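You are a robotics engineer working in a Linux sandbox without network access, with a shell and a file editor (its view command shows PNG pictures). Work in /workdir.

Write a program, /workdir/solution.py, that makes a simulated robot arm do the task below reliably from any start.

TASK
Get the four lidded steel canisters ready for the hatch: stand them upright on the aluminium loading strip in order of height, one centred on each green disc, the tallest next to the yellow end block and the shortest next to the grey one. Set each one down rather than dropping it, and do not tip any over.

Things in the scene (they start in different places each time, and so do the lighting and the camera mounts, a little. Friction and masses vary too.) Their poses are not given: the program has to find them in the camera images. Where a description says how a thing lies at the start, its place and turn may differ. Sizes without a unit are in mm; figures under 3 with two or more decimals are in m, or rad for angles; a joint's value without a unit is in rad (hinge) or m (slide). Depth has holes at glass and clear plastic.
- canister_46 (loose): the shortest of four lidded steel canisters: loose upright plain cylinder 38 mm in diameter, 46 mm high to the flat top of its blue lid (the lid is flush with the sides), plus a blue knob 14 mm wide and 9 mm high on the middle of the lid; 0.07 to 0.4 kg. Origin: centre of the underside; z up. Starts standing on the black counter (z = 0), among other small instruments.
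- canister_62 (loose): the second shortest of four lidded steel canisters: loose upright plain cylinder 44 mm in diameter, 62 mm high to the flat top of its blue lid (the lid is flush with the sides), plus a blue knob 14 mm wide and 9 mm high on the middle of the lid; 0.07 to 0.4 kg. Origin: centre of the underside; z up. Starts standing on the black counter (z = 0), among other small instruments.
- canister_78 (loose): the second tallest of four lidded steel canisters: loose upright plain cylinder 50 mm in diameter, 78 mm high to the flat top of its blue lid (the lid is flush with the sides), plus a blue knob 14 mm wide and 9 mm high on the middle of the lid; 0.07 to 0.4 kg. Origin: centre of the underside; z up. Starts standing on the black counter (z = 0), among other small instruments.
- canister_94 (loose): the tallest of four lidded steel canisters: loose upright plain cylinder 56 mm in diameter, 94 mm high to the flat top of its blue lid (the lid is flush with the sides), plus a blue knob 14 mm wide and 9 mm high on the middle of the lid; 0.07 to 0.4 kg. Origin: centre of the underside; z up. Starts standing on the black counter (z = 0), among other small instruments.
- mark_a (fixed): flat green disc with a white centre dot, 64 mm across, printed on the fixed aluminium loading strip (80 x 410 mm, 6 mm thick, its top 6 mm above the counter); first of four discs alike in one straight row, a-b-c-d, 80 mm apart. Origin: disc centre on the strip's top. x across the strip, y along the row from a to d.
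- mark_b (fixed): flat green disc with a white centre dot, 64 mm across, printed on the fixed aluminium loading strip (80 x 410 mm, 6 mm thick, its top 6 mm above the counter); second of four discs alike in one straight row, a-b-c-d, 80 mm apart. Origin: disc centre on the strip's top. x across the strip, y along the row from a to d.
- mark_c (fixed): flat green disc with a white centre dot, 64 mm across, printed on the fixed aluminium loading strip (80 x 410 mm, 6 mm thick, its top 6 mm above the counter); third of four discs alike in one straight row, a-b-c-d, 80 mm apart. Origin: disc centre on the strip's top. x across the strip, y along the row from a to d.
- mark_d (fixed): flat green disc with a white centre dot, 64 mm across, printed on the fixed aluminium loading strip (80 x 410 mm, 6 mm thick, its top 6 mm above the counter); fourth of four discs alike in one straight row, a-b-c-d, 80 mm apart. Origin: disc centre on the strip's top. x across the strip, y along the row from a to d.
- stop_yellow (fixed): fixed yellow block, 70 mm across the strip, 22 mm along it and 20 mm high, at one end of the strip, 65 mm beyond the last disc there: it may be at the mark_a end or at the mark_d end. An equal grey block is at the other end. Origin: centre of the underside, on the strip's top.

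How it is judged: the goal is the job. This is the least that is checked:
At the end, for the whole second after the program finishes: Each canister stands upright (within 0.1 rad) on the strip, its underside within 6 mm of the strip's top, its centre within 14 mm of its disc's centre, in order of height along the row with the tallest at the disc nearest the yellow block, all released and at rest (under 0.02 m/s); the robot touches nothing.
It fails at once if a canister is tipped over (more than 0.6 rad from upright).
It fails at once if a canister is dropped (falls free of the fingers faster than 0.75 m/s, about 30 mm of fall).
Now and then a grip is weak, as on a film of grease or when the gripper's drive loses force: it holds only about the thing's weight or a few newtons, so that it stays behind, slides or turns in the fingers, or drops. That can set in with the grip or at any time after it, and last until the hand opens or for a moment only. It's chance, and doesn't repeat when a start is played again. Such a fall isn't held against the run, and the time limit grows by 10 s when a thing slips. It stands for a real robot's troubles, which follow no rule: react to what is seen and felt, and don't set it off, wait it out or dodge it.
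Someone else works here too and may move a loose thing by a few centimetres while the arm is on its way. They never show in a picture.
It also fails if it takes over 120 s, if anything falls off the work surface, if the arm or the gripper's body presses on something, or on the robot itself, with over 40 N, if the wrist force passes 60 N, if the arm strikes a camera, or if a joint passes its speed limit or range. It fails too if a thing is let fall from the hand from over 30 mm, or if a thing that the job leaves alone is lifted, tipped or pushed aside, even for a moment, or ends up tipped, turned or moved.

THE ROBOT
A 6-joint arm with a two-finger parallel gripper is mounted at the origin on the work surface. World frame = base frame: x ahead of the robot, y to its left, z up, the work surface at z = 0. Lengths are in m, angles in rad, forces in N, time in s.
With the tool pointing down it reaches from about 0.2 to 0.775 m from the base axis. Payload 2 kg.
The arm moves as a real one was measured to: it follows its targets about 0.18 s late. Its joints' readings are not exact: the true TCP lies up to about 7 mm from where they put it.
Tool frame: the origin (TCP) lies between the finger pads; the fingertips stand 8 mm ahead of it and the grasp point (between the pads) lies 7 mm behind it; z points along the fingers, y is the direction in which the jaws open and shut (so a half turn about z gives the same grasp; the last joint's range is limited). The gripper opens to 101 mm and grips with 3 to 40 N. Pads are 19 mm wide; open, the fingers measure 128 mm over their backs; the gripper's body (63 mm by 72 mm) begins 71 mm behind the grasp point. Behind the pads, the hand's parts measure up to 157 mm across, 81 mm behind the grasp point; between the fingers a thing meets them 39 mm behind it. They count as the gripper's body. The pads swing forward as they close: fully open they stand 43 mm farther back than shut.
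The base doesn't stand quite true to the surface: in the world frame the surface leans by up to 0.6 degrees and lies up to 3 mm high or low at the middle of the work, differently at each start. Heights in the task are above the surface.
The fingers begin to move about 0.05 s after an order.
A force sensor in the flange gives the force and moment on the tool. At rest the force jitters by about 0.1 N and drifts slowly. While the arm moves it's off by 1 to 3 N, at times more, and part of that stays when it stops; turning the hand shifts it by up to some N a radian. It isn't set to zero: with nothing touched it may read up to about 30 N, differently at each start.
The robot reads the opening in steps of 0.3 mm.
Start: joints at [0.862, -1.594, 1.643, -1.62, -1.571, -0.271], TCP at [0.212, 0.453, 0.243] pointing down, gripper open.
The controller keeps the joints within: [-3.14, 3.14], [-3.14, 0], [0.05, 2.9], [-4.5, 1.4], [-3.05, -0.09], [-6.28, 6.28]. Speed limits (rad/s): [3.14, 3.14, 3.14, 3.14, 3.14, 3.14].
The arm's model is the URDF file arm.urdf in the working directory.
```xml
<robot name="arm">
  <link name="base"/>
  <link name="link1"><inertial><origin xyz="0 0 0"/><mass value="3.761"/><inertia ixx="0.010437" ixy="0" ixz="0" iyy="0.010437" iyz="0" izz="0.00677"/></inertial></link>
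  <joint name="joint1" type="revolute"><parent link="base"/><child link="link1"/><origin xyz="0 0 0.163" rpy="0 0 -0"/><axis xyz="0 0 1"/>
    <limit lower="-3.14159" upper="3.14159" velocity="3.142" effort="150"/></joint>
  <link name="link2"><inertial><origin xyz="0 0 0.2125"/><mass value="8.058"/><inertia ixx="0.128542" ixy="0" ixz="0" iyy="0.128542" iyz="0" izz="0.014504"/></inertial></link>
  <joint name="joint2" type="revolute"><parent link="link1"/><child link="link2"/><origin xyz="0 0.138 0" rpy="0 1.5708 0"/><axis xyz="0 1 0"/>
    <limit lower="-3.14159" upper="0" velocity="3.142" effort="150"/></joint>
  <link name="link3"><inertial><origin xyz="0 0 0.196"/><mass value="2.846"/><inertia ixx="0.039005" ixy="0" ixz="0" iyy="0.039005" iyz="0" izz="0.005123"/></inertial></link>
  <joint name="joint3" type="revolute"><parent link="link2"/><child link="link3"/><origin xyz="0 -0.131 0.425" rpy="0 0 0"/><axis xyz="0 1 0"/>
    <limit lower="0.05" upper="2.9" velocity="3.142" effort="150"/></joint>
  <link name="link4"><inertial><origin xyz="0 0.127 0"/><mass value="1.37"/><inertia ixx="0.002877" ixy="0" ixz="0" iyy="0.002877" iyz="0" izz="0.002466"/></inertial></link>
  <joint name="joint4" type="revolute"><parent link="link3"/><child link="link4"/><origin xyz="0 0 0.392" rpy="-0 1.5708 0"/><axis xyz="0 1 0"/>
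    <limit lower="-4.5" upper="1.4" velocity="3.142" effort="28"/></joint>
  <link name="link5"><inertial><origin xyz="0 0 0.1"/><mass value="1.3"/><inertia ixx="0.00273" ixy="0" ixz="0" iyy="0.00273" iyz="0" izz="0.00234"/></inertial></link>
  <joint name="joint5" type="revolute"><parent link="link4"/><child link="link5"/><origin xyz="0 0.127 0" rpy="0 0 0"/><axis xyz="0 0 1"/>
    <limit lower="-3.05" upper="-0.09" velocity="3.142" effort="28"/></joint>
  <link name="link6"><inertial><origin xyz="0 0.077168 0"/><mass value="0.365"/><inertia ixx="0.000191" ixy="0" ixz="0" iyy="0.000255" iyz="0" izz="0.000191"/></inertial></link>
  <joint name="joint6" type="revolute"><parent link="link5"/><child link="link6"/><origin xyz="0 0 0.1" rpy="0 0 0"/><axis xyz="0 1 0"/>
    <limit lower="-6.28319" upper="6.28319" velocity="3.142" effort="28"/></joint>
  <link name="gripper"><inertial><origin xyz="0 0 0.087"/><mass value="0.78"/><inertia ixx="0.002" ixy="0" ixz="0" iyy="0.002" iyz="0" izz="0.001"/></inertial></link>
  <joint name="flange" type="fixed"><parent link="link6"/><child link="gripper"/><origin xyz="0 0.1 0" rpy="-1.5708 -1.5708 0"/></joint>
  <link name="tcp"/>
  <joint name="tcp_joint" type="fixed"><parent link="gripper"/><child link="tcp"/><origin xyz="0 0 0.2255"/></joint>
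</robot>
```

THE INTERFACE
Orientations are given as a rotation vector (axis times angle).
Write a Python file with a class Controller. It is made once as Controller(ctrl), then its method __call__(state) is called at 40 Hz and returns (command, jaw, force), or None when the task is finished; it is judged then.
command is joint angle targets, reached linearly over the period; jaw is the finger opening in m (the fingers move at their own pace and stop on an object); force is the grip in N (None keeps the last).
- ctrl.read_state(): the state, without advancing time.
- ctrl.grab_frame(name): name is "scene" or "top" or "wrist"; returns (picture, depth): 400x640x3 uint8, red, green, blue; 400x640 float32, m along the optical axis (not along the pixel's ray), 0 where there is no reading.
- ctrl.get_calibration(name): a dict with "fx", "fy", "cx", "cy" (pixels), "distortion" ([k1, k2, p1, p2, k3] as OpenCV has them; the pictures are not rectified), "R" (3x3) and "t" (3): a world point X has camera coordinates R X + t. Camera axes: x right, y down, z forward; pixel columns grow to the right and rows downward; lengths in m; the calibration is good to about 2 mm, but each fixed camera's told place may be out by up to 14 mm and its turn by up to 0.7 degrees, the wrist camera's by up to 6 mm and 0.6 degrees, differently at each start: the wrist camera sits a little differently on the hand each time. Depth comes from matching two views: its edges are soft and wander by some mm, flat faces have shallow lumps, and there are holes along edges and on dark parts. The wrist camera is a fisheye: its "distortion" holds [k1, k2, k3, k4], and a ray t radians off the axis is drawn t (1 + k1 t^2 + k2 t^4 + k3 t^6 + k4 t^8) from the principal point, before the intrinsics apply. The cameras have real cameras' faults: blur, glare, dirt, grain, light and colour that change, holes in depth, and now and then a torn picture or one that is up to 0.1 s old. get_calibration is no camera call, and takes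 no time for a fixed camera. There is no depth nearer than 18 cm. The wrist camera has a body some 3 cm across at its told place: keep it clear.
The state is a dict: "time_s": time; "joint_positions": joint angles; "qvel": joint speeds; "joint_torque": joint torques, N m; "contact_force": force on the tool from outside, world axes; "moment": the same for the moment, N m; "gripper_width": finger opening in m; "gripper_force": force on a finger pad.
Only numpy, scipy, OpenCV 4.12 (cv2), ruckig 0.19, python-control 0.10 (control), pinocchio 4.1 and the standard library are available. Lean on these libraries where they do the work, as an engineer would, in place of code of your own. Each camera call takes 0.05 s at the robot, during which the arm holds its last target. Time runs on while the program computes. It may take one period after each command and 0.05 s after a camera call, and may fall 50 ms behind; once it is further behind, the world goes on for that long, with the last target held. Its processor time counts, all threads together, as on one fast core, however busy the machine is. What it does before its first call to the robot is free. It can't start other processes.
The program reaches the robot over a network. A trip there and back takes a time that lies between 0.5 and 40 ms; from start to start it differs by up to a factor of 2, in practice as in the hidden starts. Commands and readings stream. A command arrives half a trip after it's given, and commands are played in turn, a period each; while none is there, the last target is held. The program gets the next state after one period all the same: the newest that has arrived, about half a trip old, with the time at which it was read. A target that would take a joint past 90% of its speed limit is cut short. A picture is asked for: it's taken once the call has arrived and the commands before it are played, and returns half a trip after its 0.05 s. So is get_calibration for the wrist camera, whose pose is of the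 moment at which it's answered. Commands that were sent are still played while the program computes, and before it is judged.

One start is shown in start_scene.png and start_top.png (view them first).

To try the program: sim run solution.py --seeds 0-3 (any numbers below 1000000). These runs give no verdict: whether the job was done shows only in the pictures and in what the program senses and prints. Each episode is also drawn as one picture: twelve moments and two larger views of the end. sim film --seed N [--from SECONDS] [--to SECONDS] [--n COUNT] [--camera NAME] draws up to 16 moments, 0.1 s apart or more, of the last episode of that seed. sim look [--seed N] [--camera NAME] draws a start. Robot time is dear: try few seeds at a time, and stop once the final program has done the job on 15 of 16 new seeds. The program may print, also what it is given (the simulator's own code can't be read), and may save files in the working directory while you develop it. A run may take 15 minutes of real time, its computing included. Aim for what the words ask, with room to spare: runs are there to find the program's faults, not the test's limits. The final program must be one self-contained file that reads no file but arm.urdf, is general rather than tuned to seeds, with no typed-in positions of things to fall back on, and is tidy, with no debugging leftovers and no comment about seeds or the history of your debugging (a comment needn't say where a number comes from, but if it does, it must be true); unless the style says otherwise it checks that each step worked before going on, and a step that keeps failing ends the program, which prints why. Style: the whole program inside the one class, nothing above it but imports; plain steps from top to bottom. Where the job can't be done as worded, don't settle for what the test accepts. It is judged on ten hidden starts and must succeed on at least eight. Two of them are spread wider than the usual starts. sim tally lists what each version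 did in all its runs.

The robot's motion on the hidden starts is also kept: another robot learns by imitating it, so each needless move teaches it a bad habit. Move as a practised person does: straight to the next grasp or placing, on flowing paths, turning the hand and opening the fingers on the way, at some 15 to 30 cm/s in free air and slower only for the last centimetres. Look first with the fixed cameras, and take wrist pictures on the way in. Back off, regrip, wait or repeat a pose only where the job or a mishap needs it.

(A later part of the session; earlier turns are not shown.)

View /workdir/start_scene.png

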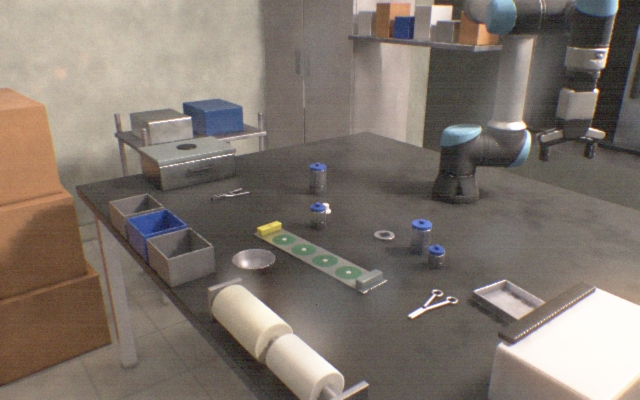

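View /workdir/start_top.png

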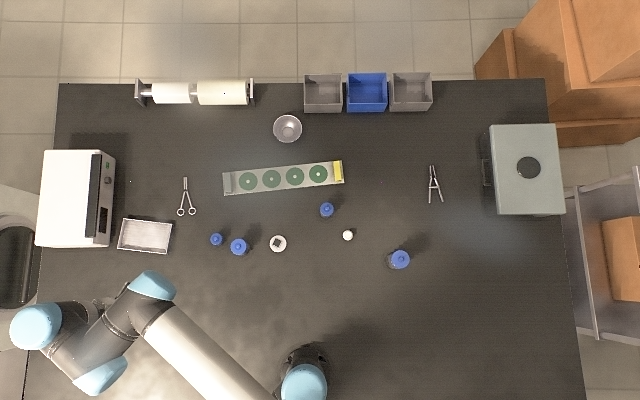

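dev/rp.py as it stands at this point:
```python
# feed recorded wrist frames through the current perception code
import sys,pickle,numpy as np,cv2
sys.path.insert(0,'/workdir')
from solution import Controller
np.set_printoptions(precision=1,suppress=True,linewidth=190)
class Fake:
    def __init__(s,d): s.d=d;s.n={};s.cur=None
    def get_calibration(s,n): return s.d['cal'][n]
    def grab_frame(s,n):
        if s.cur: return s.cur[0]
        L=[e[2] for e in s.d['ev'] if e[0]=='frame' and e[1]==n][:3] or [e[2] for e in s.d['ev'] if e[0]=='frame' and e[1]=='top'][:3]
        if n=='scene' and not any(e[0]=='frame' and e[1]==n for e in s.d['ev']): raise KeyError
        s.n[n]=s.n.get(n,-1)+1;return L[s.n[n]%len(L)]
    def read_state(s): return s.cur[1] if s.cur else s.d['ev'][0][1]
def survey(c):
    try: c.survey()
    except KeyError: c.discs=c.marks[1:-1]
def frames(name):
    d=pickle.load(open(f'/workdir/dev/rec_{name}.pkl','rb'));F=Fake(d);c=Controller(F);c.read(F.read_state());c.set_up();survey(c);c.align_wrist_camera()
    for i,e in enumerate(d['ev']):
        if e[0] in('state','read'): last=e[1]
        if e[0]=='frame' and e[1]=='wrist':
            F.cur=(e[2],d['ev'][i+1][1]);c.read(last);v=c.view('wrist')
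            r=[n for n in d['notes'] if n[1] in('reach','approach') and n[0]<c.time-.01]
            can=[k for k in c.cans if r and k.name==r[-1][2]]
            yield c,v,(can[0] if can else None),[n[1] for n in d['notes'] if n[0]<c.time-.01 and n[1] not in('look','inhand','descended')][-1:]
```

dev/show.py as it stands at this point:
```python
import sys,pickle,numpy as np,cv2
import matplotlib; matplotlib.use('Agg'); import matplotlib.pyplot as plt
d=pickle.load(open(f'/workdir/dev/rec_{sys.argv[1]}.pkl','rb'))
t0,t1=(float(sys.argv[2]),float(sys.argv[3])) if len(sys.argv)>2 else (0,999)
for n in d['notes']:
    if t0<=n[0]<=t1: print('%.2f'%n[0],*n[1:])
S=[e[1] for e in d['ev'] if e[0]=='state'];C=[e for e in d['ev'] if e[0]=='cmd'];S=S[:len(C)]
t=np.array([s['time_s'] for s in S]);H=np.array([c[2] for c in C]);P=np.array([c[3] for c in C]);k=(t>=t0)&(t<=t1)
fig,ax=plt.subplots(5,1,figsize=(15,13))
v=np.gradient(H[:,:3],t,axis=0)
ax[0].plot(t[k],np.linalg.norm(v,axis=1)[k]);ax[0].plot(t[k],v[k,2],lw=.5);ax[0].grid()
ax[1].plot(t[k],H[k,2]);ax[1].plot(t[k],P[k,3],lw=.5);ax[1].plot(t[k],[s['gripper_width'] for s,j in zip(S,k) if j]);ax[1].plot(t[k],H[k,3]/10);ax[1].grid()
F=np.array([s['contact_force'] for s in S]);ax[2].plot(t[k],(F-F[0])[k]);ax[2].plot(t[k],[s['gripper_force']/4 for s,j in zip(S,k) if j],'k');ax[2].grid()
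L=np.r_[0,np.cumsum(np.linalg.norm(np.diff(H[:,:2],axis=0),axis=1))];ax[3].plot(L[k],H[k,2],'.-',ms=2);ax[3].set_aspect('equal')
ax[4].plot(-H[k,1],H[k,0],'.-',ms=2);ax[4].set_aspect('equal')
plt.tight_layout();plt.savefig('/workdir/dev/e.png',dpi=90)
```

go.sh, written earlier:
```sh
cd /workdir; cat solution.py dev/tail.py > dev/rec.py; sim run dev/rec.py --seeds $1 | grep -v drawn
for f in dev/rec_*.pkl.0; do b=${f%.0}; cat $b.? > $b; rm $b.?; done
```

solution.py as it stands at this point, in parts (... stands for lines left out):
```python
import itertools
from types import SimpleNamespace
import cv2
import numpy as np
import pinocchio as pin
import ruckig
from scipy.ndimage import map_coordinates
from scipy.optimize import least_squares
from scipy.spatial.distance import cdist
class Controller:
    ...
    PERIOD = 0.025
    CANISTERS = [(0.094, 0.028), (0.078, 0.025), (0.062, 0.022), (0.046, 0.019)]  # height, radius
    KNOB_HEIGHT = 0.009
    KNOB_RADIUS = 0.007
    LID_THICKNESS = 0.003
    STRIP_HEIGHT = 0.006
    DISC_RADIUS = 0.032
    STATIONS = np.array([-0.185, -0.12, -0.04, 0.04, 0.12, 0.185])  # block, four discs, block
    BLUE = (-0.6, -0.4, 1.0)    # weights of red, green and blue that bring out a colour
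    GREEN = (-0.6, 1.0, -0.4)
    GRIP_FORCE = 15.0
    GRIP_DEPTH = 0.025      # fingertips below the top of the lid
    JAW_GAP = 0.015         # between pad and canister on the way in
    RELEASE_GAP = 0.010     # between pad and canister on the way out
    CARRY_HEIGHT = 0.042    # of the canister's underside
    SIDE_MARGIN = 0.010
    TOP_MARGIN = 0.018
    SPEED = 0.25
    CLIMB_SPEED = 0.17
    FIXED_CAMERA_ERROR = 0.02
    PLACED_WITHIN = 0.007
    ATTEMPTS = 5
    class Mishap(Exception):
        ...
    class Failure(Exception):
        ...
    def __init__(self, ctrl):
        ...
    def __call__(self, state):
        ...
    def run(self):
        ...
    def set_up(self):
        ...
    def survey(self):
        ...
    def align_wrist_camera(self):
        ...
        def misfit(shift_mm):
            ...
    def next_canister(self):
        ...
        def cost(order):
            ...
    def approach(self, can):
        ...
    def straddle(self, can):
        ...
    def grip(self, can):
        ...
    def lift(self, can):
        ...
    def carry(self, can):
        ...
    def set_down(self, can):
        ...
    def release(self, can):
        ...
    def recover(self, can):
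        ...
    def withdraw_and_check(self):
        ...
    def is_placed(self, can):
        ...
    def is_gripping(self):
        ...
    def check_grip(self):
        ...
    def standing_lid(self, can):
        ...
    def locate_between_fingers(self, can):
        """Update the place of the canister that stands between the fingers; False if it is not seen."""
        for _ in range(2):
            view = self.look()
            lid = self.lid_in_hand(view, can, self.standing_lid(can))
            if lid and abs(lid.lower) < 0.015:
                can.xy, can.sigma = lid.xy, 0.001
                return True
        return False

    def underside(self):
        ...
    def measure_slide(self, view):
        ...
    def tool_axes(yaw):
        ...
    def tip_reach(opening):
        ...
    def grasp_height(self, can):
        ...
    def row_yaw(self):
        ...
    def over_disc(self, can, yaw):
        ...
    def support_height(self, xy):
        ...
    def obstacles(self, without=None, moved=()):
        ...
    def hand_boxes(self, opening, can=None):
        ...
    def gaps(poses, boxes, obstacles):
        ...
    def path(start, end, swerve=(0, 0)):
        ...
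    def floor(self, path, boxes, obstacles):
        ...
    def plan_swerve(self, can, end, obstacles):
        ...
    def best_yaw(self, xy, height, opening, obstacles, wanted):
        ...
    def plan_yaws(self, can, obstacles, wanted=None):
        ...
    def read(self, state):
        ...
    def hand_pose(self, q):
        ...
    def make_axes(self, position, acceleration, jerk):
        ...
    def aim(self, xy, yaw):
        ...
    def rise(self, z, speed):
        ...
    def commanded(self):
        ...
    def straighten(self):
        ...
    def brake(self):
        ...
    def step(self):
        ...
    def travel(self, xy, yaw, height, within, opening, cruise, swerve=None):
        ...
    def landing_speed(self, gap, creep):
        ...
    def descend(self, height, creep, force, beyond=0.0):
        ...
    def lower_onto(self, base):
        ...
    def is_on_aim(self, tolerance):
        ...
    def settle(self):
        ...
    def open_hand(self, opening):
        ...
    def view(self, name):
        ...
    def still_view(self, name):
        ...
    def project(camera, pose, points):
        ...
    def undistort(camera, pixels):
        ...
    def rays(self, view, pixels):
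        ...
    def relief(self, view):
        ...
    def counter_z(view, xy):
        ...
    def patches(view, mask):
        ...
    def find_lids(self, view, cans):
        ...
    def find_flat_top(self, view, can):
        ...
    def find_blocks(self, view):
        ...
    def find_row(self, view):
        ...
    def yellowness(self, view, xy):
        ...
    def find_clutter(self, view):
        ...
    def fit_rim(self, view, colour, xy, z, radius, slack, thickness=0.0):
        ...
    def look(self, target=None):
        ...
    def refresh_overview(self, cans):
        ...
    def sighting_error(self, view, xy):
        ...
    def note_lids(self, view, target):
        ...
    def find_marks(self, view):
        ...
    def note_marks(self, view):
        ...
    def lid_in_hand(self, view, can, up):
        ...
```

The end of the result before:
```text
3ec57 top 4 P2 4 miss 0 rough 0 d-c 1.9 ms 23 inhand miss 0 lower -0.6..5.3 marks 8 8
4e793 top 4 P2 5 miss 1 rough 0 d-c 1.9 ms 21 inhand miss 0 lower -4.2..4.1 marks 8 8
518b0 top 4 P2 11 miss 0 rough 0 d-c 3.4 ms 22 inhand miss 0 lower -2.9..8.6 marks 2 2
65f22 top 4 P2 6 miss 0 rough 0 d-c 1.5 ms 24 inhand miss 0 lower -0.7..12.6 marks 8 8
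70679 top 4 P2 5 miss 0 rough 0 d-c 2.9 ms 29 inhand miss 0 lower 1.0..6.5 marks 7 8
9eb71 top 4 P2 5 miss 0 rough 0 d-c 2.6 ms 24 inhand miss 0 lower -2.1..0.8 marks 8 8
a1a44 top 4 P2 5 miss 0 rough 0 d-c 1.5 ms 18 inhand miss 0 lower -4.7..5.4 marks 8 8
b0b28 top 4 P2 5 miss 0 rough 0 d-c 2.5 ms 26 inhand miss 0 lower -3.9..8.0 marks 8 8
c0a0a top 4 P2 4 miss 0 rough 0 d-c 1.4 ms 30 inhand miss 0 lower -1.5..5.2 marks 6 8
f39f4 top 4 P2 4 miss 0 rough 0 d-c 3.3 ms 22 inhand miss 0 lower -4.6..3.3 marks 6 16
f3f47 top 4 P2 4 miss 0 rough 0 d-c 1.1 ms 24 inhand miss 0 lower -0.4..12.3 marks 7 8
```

```bash
cd /workdir/dev; cat > r9.py <<'E'
from rp import *
ims=[]
for name in sys.argv[1:]:
  for c,v,can,ph in frames(name):
    if not can: continue
    c.relief(v)
    if ph[0] in('straddle','lift','carry','release'):
        up=min(.025,can.height*.5435)-c.tip_reach(2*can.radius);o=c.lid_in_hand(v,can,up)
        if o.lower<.005: continue
        z=v.hand.translation[2]+up;r=c.fit_rim(v,c.BLUE,v.hand.translation[:2],z,can.radius,.025,.003)
        t=np.linspace(0,6.28,40);uv=c.project(v.camera,v.pose,np.c_[r.xy+r.radius*np.c_[np.cos(t),np.sin(t)],t*0+z])
        e=cv2.resize(v.picture[170:300,280:420,::-1],None,fx=2.2,fy=2.2)
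        for u in uv: cv2.circle(e,tuple(((u-(280,170)+.5)*2.2).astype(int)),1,(0,0,255),-1)
        cv2.putText(e,'%s %s %.1f x%.1f a%.2f'%(name,ph[0],o.lower*1e3,(o.xy-v.hand.translation[:2])@v.hand.rotation[:2,0]*1e3,r.arc),(3,15),0,.5,(0,255,255));ims.append(e)
    elif ph[0] in('approach','reach') and np.linalg.norm(v.velocity[:2])<.1 and c.hand[2]-c.ground>can.height and not c.find_lids(v,[can]):
        print(name,c.time,can.name,c.hand,c.find_flat_top(v,can));ims.append(cv2.resize(v.picture[100:300,250:450,::-1],(308,286)))
ims=ims[:15];ims+=[ims[0]*0]*(-len(ims)%5)
cv2.imwrite('d.png',np.vstack([np.hstack(ims[i:i+5]) for i in range(0,len(ims),5)]))
E
python3 r9.py 4e793 f3f47 b0b28 518b0 65f22 70679
```

View /workdir/dev/d.png

```text
4e793 23.1083 canister_62 [0.6 0.  0.1 1.7] None
```

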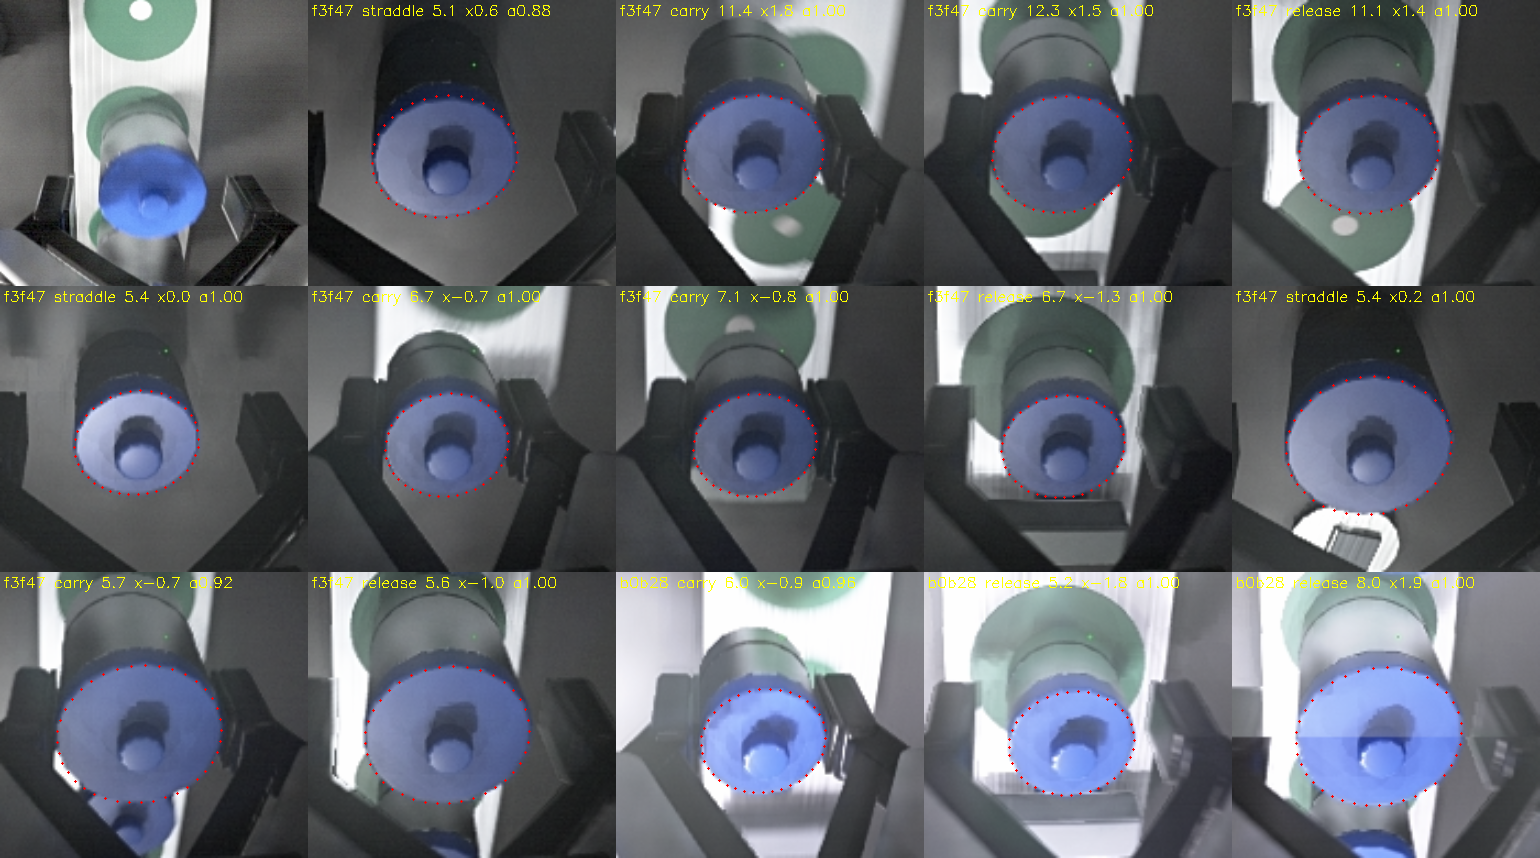

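```bash
cd /workdir; sed -i 's/abs(lid.lower) < 0.015/abs(lid.lower) < 0.02/' solution.py; bash dev/go.sh 15,18,20,21,22,23
```

```text
seed 15: ran (31.88 s, 0.12 s of it while the program computed)
  peaks (forces smoothed over 0.04 s; joint_speed as a share of its limit): {'wrist_N': 7.45, 'joint_speed': 0.22}
  printed:
    All four canisters stand on their discs.
    /workdir/dev/rec_21942.pkl end t=30.5
    final err [[-0.8, -2.2], [0.3, -0.1], [-0.5, -1.9], [-0.4, -2.0]]
seed 18: ran (28.9 s, 0.25 s of it while the program computed)
  peaks (forces smoothed over 0.04 s; joint_speed as a share of its limit): {'wrist_N': 11.34, 'joint_speed': 0.46}; upsets: ['canister_46 was moved 35 mm at 1.3 s']
  printed:
    All four canisters stand on their discs.
    /workdir/dev/rec_351d0.pkl end t=27.4
    final err [[-4.3, 0.1], [-0.4, -0.8], [-0.2, -0.9], [0.2, 0.3]]
seed 20: ran (32.22 s, 0.18 s of it while the program computed)
  peaks (forces smoothed over 0.04 s; joint_speed as a share of its limit): {'wrist_N': 12.45, 'joint_speed': 0.23}; upsets: ['canister_46 was moved 26 mm at 1.5 s']
  printed:
    canister_78: slides in the fingers when lifted
    All four canisters stand on their discs.
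    /workdir/dev/rec_f71b4.pkl end t=30.8
    final err [[0.1, -2.3], [0.2, -1.8], [-0.0, -2.0], [0.4, -1.2]]
seed 21: ran (33.07 s, 0.27 s of it while the program computed)
  peaks (forces smoothed over 0.04 s; joint_speed as a share of its limit): {'wrist_N': 9.67, 'joint_speed': 0.22}
  printed:
    canister_94: slides in the fingers when lifted
    All four canisters stand on their discs.
    /workdir/dev/rec_4ae66.pkl end t=31.5
    final err [[0.1, -1.3], [-0.1, -2.0], [1.3, -0.9], [0.1, -1.4]]
seed 22: ran (31.94 s, 0.23 s of it while the program computed)
  peaks (forces smoothed over 0.04 s; joint_speed as a share of its limit): {'wrist_N': 12.54, 'joint_speed': 0.37}
  printed:
    All four canisters stand on their discs.
    /workdir/dev/rec_a2a6a.pkl end t=30.5
    final err [[1.5, -1.8], [0.6, -1.6], [1.0, -1.4], [1.3, -1.9]]
seed 23: ran (64.78 s, 0.35 s of it while the program computed)
  peaks (forces smoothed over 0.04 s; joint_speed as a share of its limit): {'wrist_N': 33.87, 'joint_speed': 0.44}; upsets: ['canister_46 was moved 27 mm at 1.3 s']
  printed:
    canister_78: it meets something above the strip
    canister_78: it meets something above the strip
    canister_78: it meets something above the strip
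    canister_78: it meets something above the strip
    canister_78: it meets something above the strip
    Stopped: canister_78 is not on its disc after 5 attempts
    /workdir/dev/rec_7f7a6.pkl end t=63.2
    final err [[-155.1, -68.6], [-189.7, -224.5], [0.3, -1.1], [0.7, -0.5]]
6 run
```

```bash
cd /workdir/dev; python3 show.py 7f7a6 0 24;  python3 show.py 4ae66 | grep -B6 -A16 recover; python3 show.py f71b4 | grep -B6 -A16 recover;python3 show.py 351d0 20 30
```

View /workdir/pics/film_24_23.png

```bash
ls -t /workdir/pics | head
```

```text
0.57 look set() hand [212.0, 453.0, 243.0] 65 g 1.8 None disc None
0.57 approach canister_46
1.62 look {3} hand [375.0, 426.0, 188.0] 83 g 1.9 [526.4, 433.5] disc [601.2, -82.8]
2.20 look {3} hand [495.0, 426.0, 132.0] 93 g 2.5 [525.8, 431.5] disc [601.2, -82.8]
2.51 look {3} hand [523.0, 431.0, 107.0] 97 g 2.8 [524.8, 432.0] disc [601.2, -82.8]
2.51 straddle canister_46
3.58 descended False 1.4
3.66 look set() hand [525.0, 432.0, 32.0] 97 g 4.5 None disc None
3.66 inhand ([1.7, -1.0], np.float64(-5.3))
3.66 grip canister_46
4.03 lift canister_46
4.52 inhand ([1.2, 0.4], np.float64(-7.3))
4.52 carry canister_46
6.92 look {1, 2} hand [588.0, -57.0, 81.0] 97 g 6.6 [523.5, 433.5] disc [601.2, -82.8]
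6.92 inhand ([0.7, 0.6], np.float64(-1.7))
7.22 look {1, 2} hand [600.0, -82.0, 76.0] 97 g 6.7 [523.5, 433.5] disc [584.9, -74.3]
7.22 inhand ([1.0, 0.3], np.float64(-2.7))
7.22 set_down canister_46
8.27 descended True 0.0
8.27 release canister_46
8.55 look {1} hand [585.0, -76.0, 40.0] 97 g 6.8 None disc None
8.55 inhand ([0.2, 0.7], np.float64(0.3))
8.55 approach canister_62
9.50 look {1, 2, 3} hand [528.0, -61.0, 112.0] 117 g 6.6 [496.8, -54.2] disc [593.0, 0.3]
9.83 look {1, 2} hand [499.0, -55.0, 105.0] 127 g 6.5 [496.6, -53.7] disc [593.0, 0.3]
9.83 straddle canister_62
10.83 descended False 1.2
10.91 look {1} hand [497.0, -54.0, 46.0] 128 g 6.3 None disc None
10.91 inhand ([2.5, -0.8], np.float64(-0.6))
10.91 grip canister_62
11.28 lift canister_62
11.77 inhand ([1.8, 0.0], np.float64(-2.6))
11.77 carry canister_62
12.47 look {1} hand [565.0, -18.0, 88.0] 106 g 6.3 [494.5, -52.2] disc [593.0, 0.3]
12.47 inhand ([2.1, -0.2], np.float64(-0.2))
12.77 look set() hand [591.0, -4.0, 84.0] 99 g 6.3 [494.5, -52.2] disc [593.0, 0.3]
12.77 inhand ([2.0, -0.0], np.float64(0.3))
12.77 set_down canister_62
13.72 descended True 0.9
13.72 release canister_62
13.99 look set() hand [593.0, -2.0, 52.0] 98 g 6.4 None disc None
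13.99 inhand ([-0.2, 0.1], np.float64(1.9))
13.99 approach canister_62
13.99 straddle canister_62
13.99 descended False 0.8
14.07 look {1} hand [593.0, -2.0, 52.0] 98 g 6.5 None disc None
14.07 inhand ([0.2, 0.1], np.float64(1.3))
14.07 grip canister_62
14.35 lift canister_62
14.82 inhand ([0.5, 0.2], np.float64(-0.4))
14.82 carry canister_62
14.90 look {1} hand [594.0, -2.0, 72.0] 98 g 6.5 [593.5, -2.1] disc [591.7, 7.8]
14.90 inhand ([0.8, 0.1], np.float64(-0.4))
15.31 look {1} hand [592.0, 4.0, 79.0] 98 g 6.4 [593.5, -2.1] disc [591.7, 7.8]
15.31 inhand ([0.9, 0.1], np.float64(-0.5))
15.31 set_down canister_62
16.26 descended True 0.0
16.26 release canister_62
16.53 look set() hand [592.0, 7.0, 52.0] 98 g 6.5 None disc None
16.53 inhand ([-0.3, 0.0], np.float64(2.5))
16.53 approach canister_46
17.42 look {1, 2, 3} hand [589.0, -42.0, 104.0] 98 g 6.5 [586.7, -85.1] disc [581.7, -54.8]
17.87 look {1, 3} hand [587.0, -82.0, 90.0] 98 g 6.5 [585.2, -74.4] disc [581.7, -54.8]
18.32 look {3} hand [586.0, -77.0, 73.0] 98 g 6.6 [585.2, -74.5] disc [581.7, -54.8]
18.32 straddle canister_46
19.14 descended False 1.1
19.23 look set() hand [585.0, -75.0, 42.0] 98 g 6.5 None disc None
19.23 inhand ([0.7, 0.2], np.float64(-2.2))
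19.23 grip canister_46
19.60 lift canister_46
20.07 inhand ([-0.6, 0.9], np.float64(-5.4))
20.07 carry canister_46
20.14 look {1} hand [585.0, -75.0, 61.0] 98 g 6.7 [585.3, -73.8] disc [581.7, -54.8]
20.14 inhand ([-0.6, 0.9], np.float64(-5.2))
20.67 look {1} hand [582.0, -59.0, 63.0] 98 g 6.7 [585.3, -73.8] disc [581.7, -54.8]
20.67 inhand ([-0.4, 1.1], np.float64(-7.8))
20.67 set_down canister_46
21.54 descended True -0.4
21.54 release canister_46
21.82 look set() hand [582.0, -56.0, 41.0] 98 g 6.8 None disc None
21.82 inhand ([0.2, 0.6], np.float64(-0.8))
21.82 approach canister_78
23.30 look {1, 3} hand [437.0, -205.0, 125.0] 98 g 6.2 [417.7, -227.9] disc [591.5, 8.3]
23.60 look {1, 3} hand [418.0, -225.0, 119.0] 98 g 6.2 [417.0, -226.9] disc [591.5, 8.3]
23.60 straddle canister_78
4.22 descended False 1.2
4.29 look set() hand [531.0, 81.0, 72.0] 78 g 4.5 None disc None
4.29 inhand ([0.5, -0.5], np.float64(2.4))
4.29 grip canister_94
4.66 lift canister_94
5.13 inhand ([6.2, -1.1], np.float64(11.6))
5.13 recover canister_94
5.33 descended True 17.2
5.72 look {0} hand [531.0, 81.0, 98.0] 78 g 4.6 None disc None
5.72 inhand ([0.3, 0.1], np.float64(2.5))
5.72 approach canister_94
5.72 straddle canister_94
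6.47 descended False 1.4
6.55 look set() hand [532.0, 82.0, 72.0] 78 g 4.4 None disc None
6.55 inhand ([0.8, -0.4], np.float64(2.8))
6.55 grip canister_94
6.92 lift canister_94
7.38 inhand ([-0.0, 0.3], np.float64(2.4))
7.38 carry canister_94
8.38 look set() hand [634.0, 166.0, 120.0] 78 g 4.3 [531.3, 82.4] disc [654.9, 185.4]
8.38 inhand ([0.0, 0.3], np.float64(2.5))
8.65 look {1} hand [652.0, 183.0, 116.0] 78 g 4.2 [531.3, 82.4] disc [655.7, 185.5]
8.65 inhand ([-0.1, 0.4], np.float64(2.8))
22.84 descended False 1.1
22.91 look set() hand [488.0, 28.0, 58.0] 87 g 3.9 None disc None
22.91 inhand ([1.1, -0.2], np.float64(4.0))
22.91 grip canister_78
23.27 lift canister_78
23.74 inhand ([7.9, -2.0], np.float64(13.0))
23.74 recover canister_78
23.92 descended True 13.9
24.97 look {1, 2} hand [488.0, 28.0, 121.0] 87 g 3.8 [484.4, 27.6] disc [596.6, 103.9]
24.97 approach canister_78
25.03 look {1, 2} hand [488.0, 28.0, 121.0] 87 g 3.7 [484.4, 28.1] disc [596.6, 103.9]
25.10 look {1, 2} hand [488.0, 28.0, 122.0] 87 g 3.7 [484.4, 28.0] disc [596.6, 103.9]
25.10 straddle canister_78
26.27 descended False 1.1
26.34 look set() hand [484.0, 28.0, 57.0] 87 g 3.5 None disc None
26.34 inhand ([1.7, -0.2], np.float64(4.3))
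26.34 grip canister_78
26.71 lift canister_78
27.18 inhand ([1.4, -0.3], np.float64(0.6))
27.18 carry canister_78
27.98 look set() hand [571.0, 85.0, 99.0] 87 g 3.9 [484.2, 29.7] disc [596.6, 103.9]
27.98 inhand ([1.2, -0.5], np.float64(2.3))
28.27 look set() hand [594.0, 101.0, 95.0] 87 g 3.9 [484.2, 29.7] disc [596.6, 103.9]
20.05 look set() hand [631.0, -39.0, 66.0] 99 g 6.2 None disc None
20.05 inhand ([-0.1, -0.0], np.float64(-1.6))
20.05 approach canister_94
21.43 look {0, 1, 2, 3} hand [461.0, -66.0, 137.0] 99 g 4.6 [422.5, -70.8] disc [639.1, -116.1]
21.85 look {0, 1, 2, 3} hand [426.0, -70.0, 123.0] 99 g 4.4 [430.4, -68.9] disc [639.1, -116.1]
21.85 straddle canister_94
22.75 descended False 1.3
22.82 look set() hand [430.0, -69.0, 72.0] 99 g 4.1 None disc None
22.82 inhand ([1.1, 0.5], np.float64(1.1))
22.82 grip canister_94
23.18 lift canister_94
23.66 inhand ([0.6, -0.4], np.float64(-0.2))
23.66 carry canister_94
24.82 look {1} hand [612.0, -111.0, 114.0] 99 g 5.8 [430.7, -67.7] disc [639.1, -116.1]
24.82 inhand ([0.7, -0.4], np.float64(-0.4))
25.09 look set() hand [636.0, -117.0, 111.0] 99 g 6.0 [430.7, -67.7] disc [639.1, -116.1]
25.09 inhand ([0.7, -0.2], np.float64(-0.5))
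25.09 set_down canister_94
25.94 descended True 1.6
25.94 release canister_94
26.22 look set() hand [639.0, -117.0, 81.0] 99 g 6.3 None disc None
26.22 inhand ([-0.3, 0.2], np.float64(-1.0))
26.22 withdraw_and_check 
27.44 look {0, 1, 2, 3} hand [637.0, -68.0, 205.0] 100 g 6.4 None disc None
```

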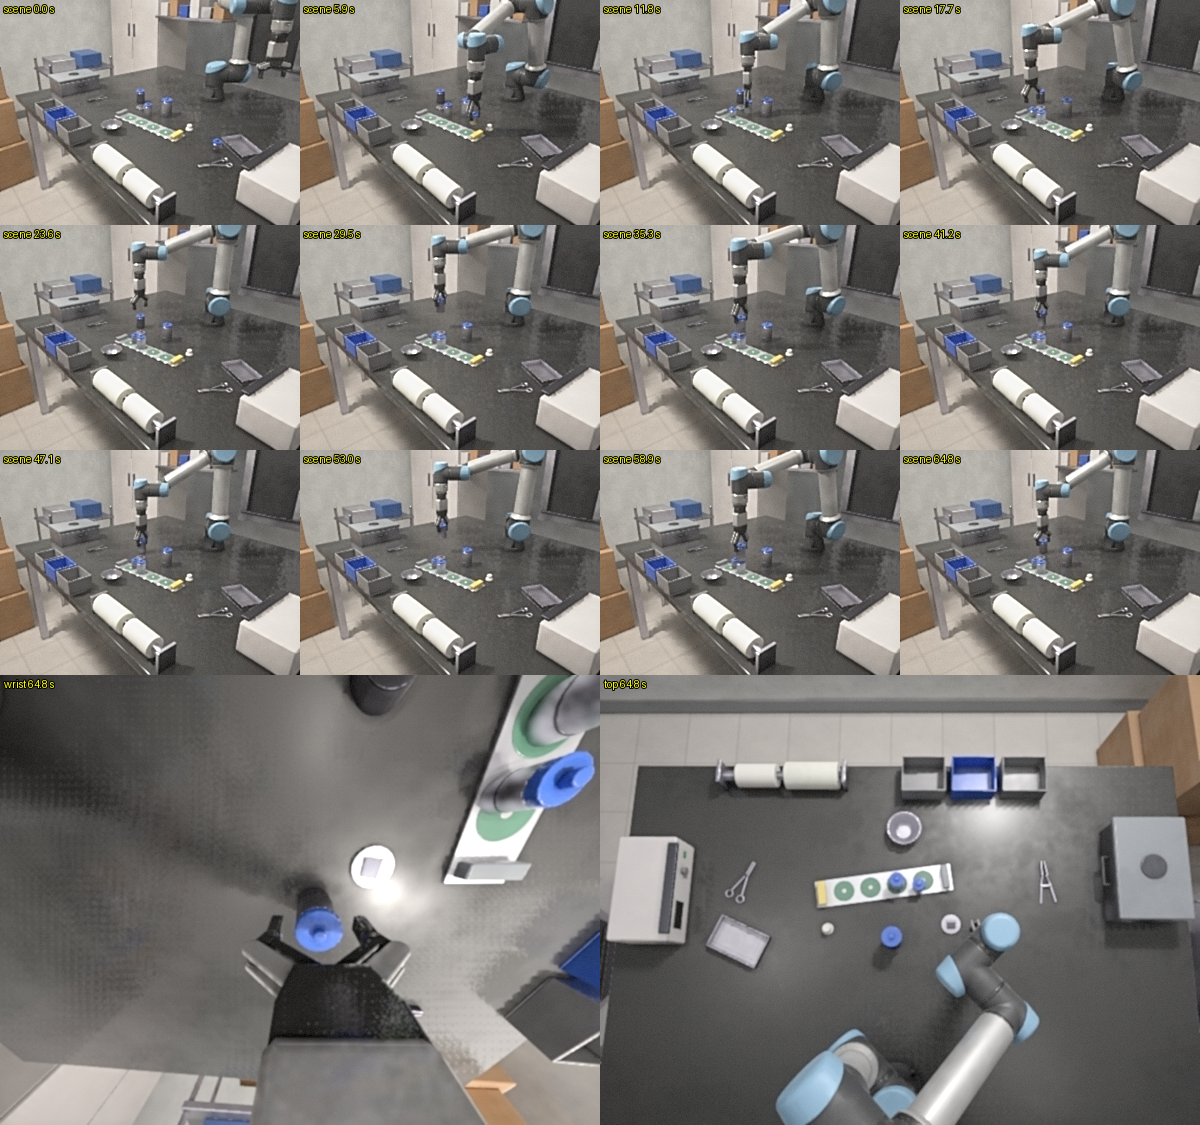

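```text
film_24_23.png
film_24_22.png
film_24_21.png
film_24_20.png
film_24_18.png
film_24_15.png
film_18_19.png
film_18_18.png
film_18_17.png
film_18_16.png
```

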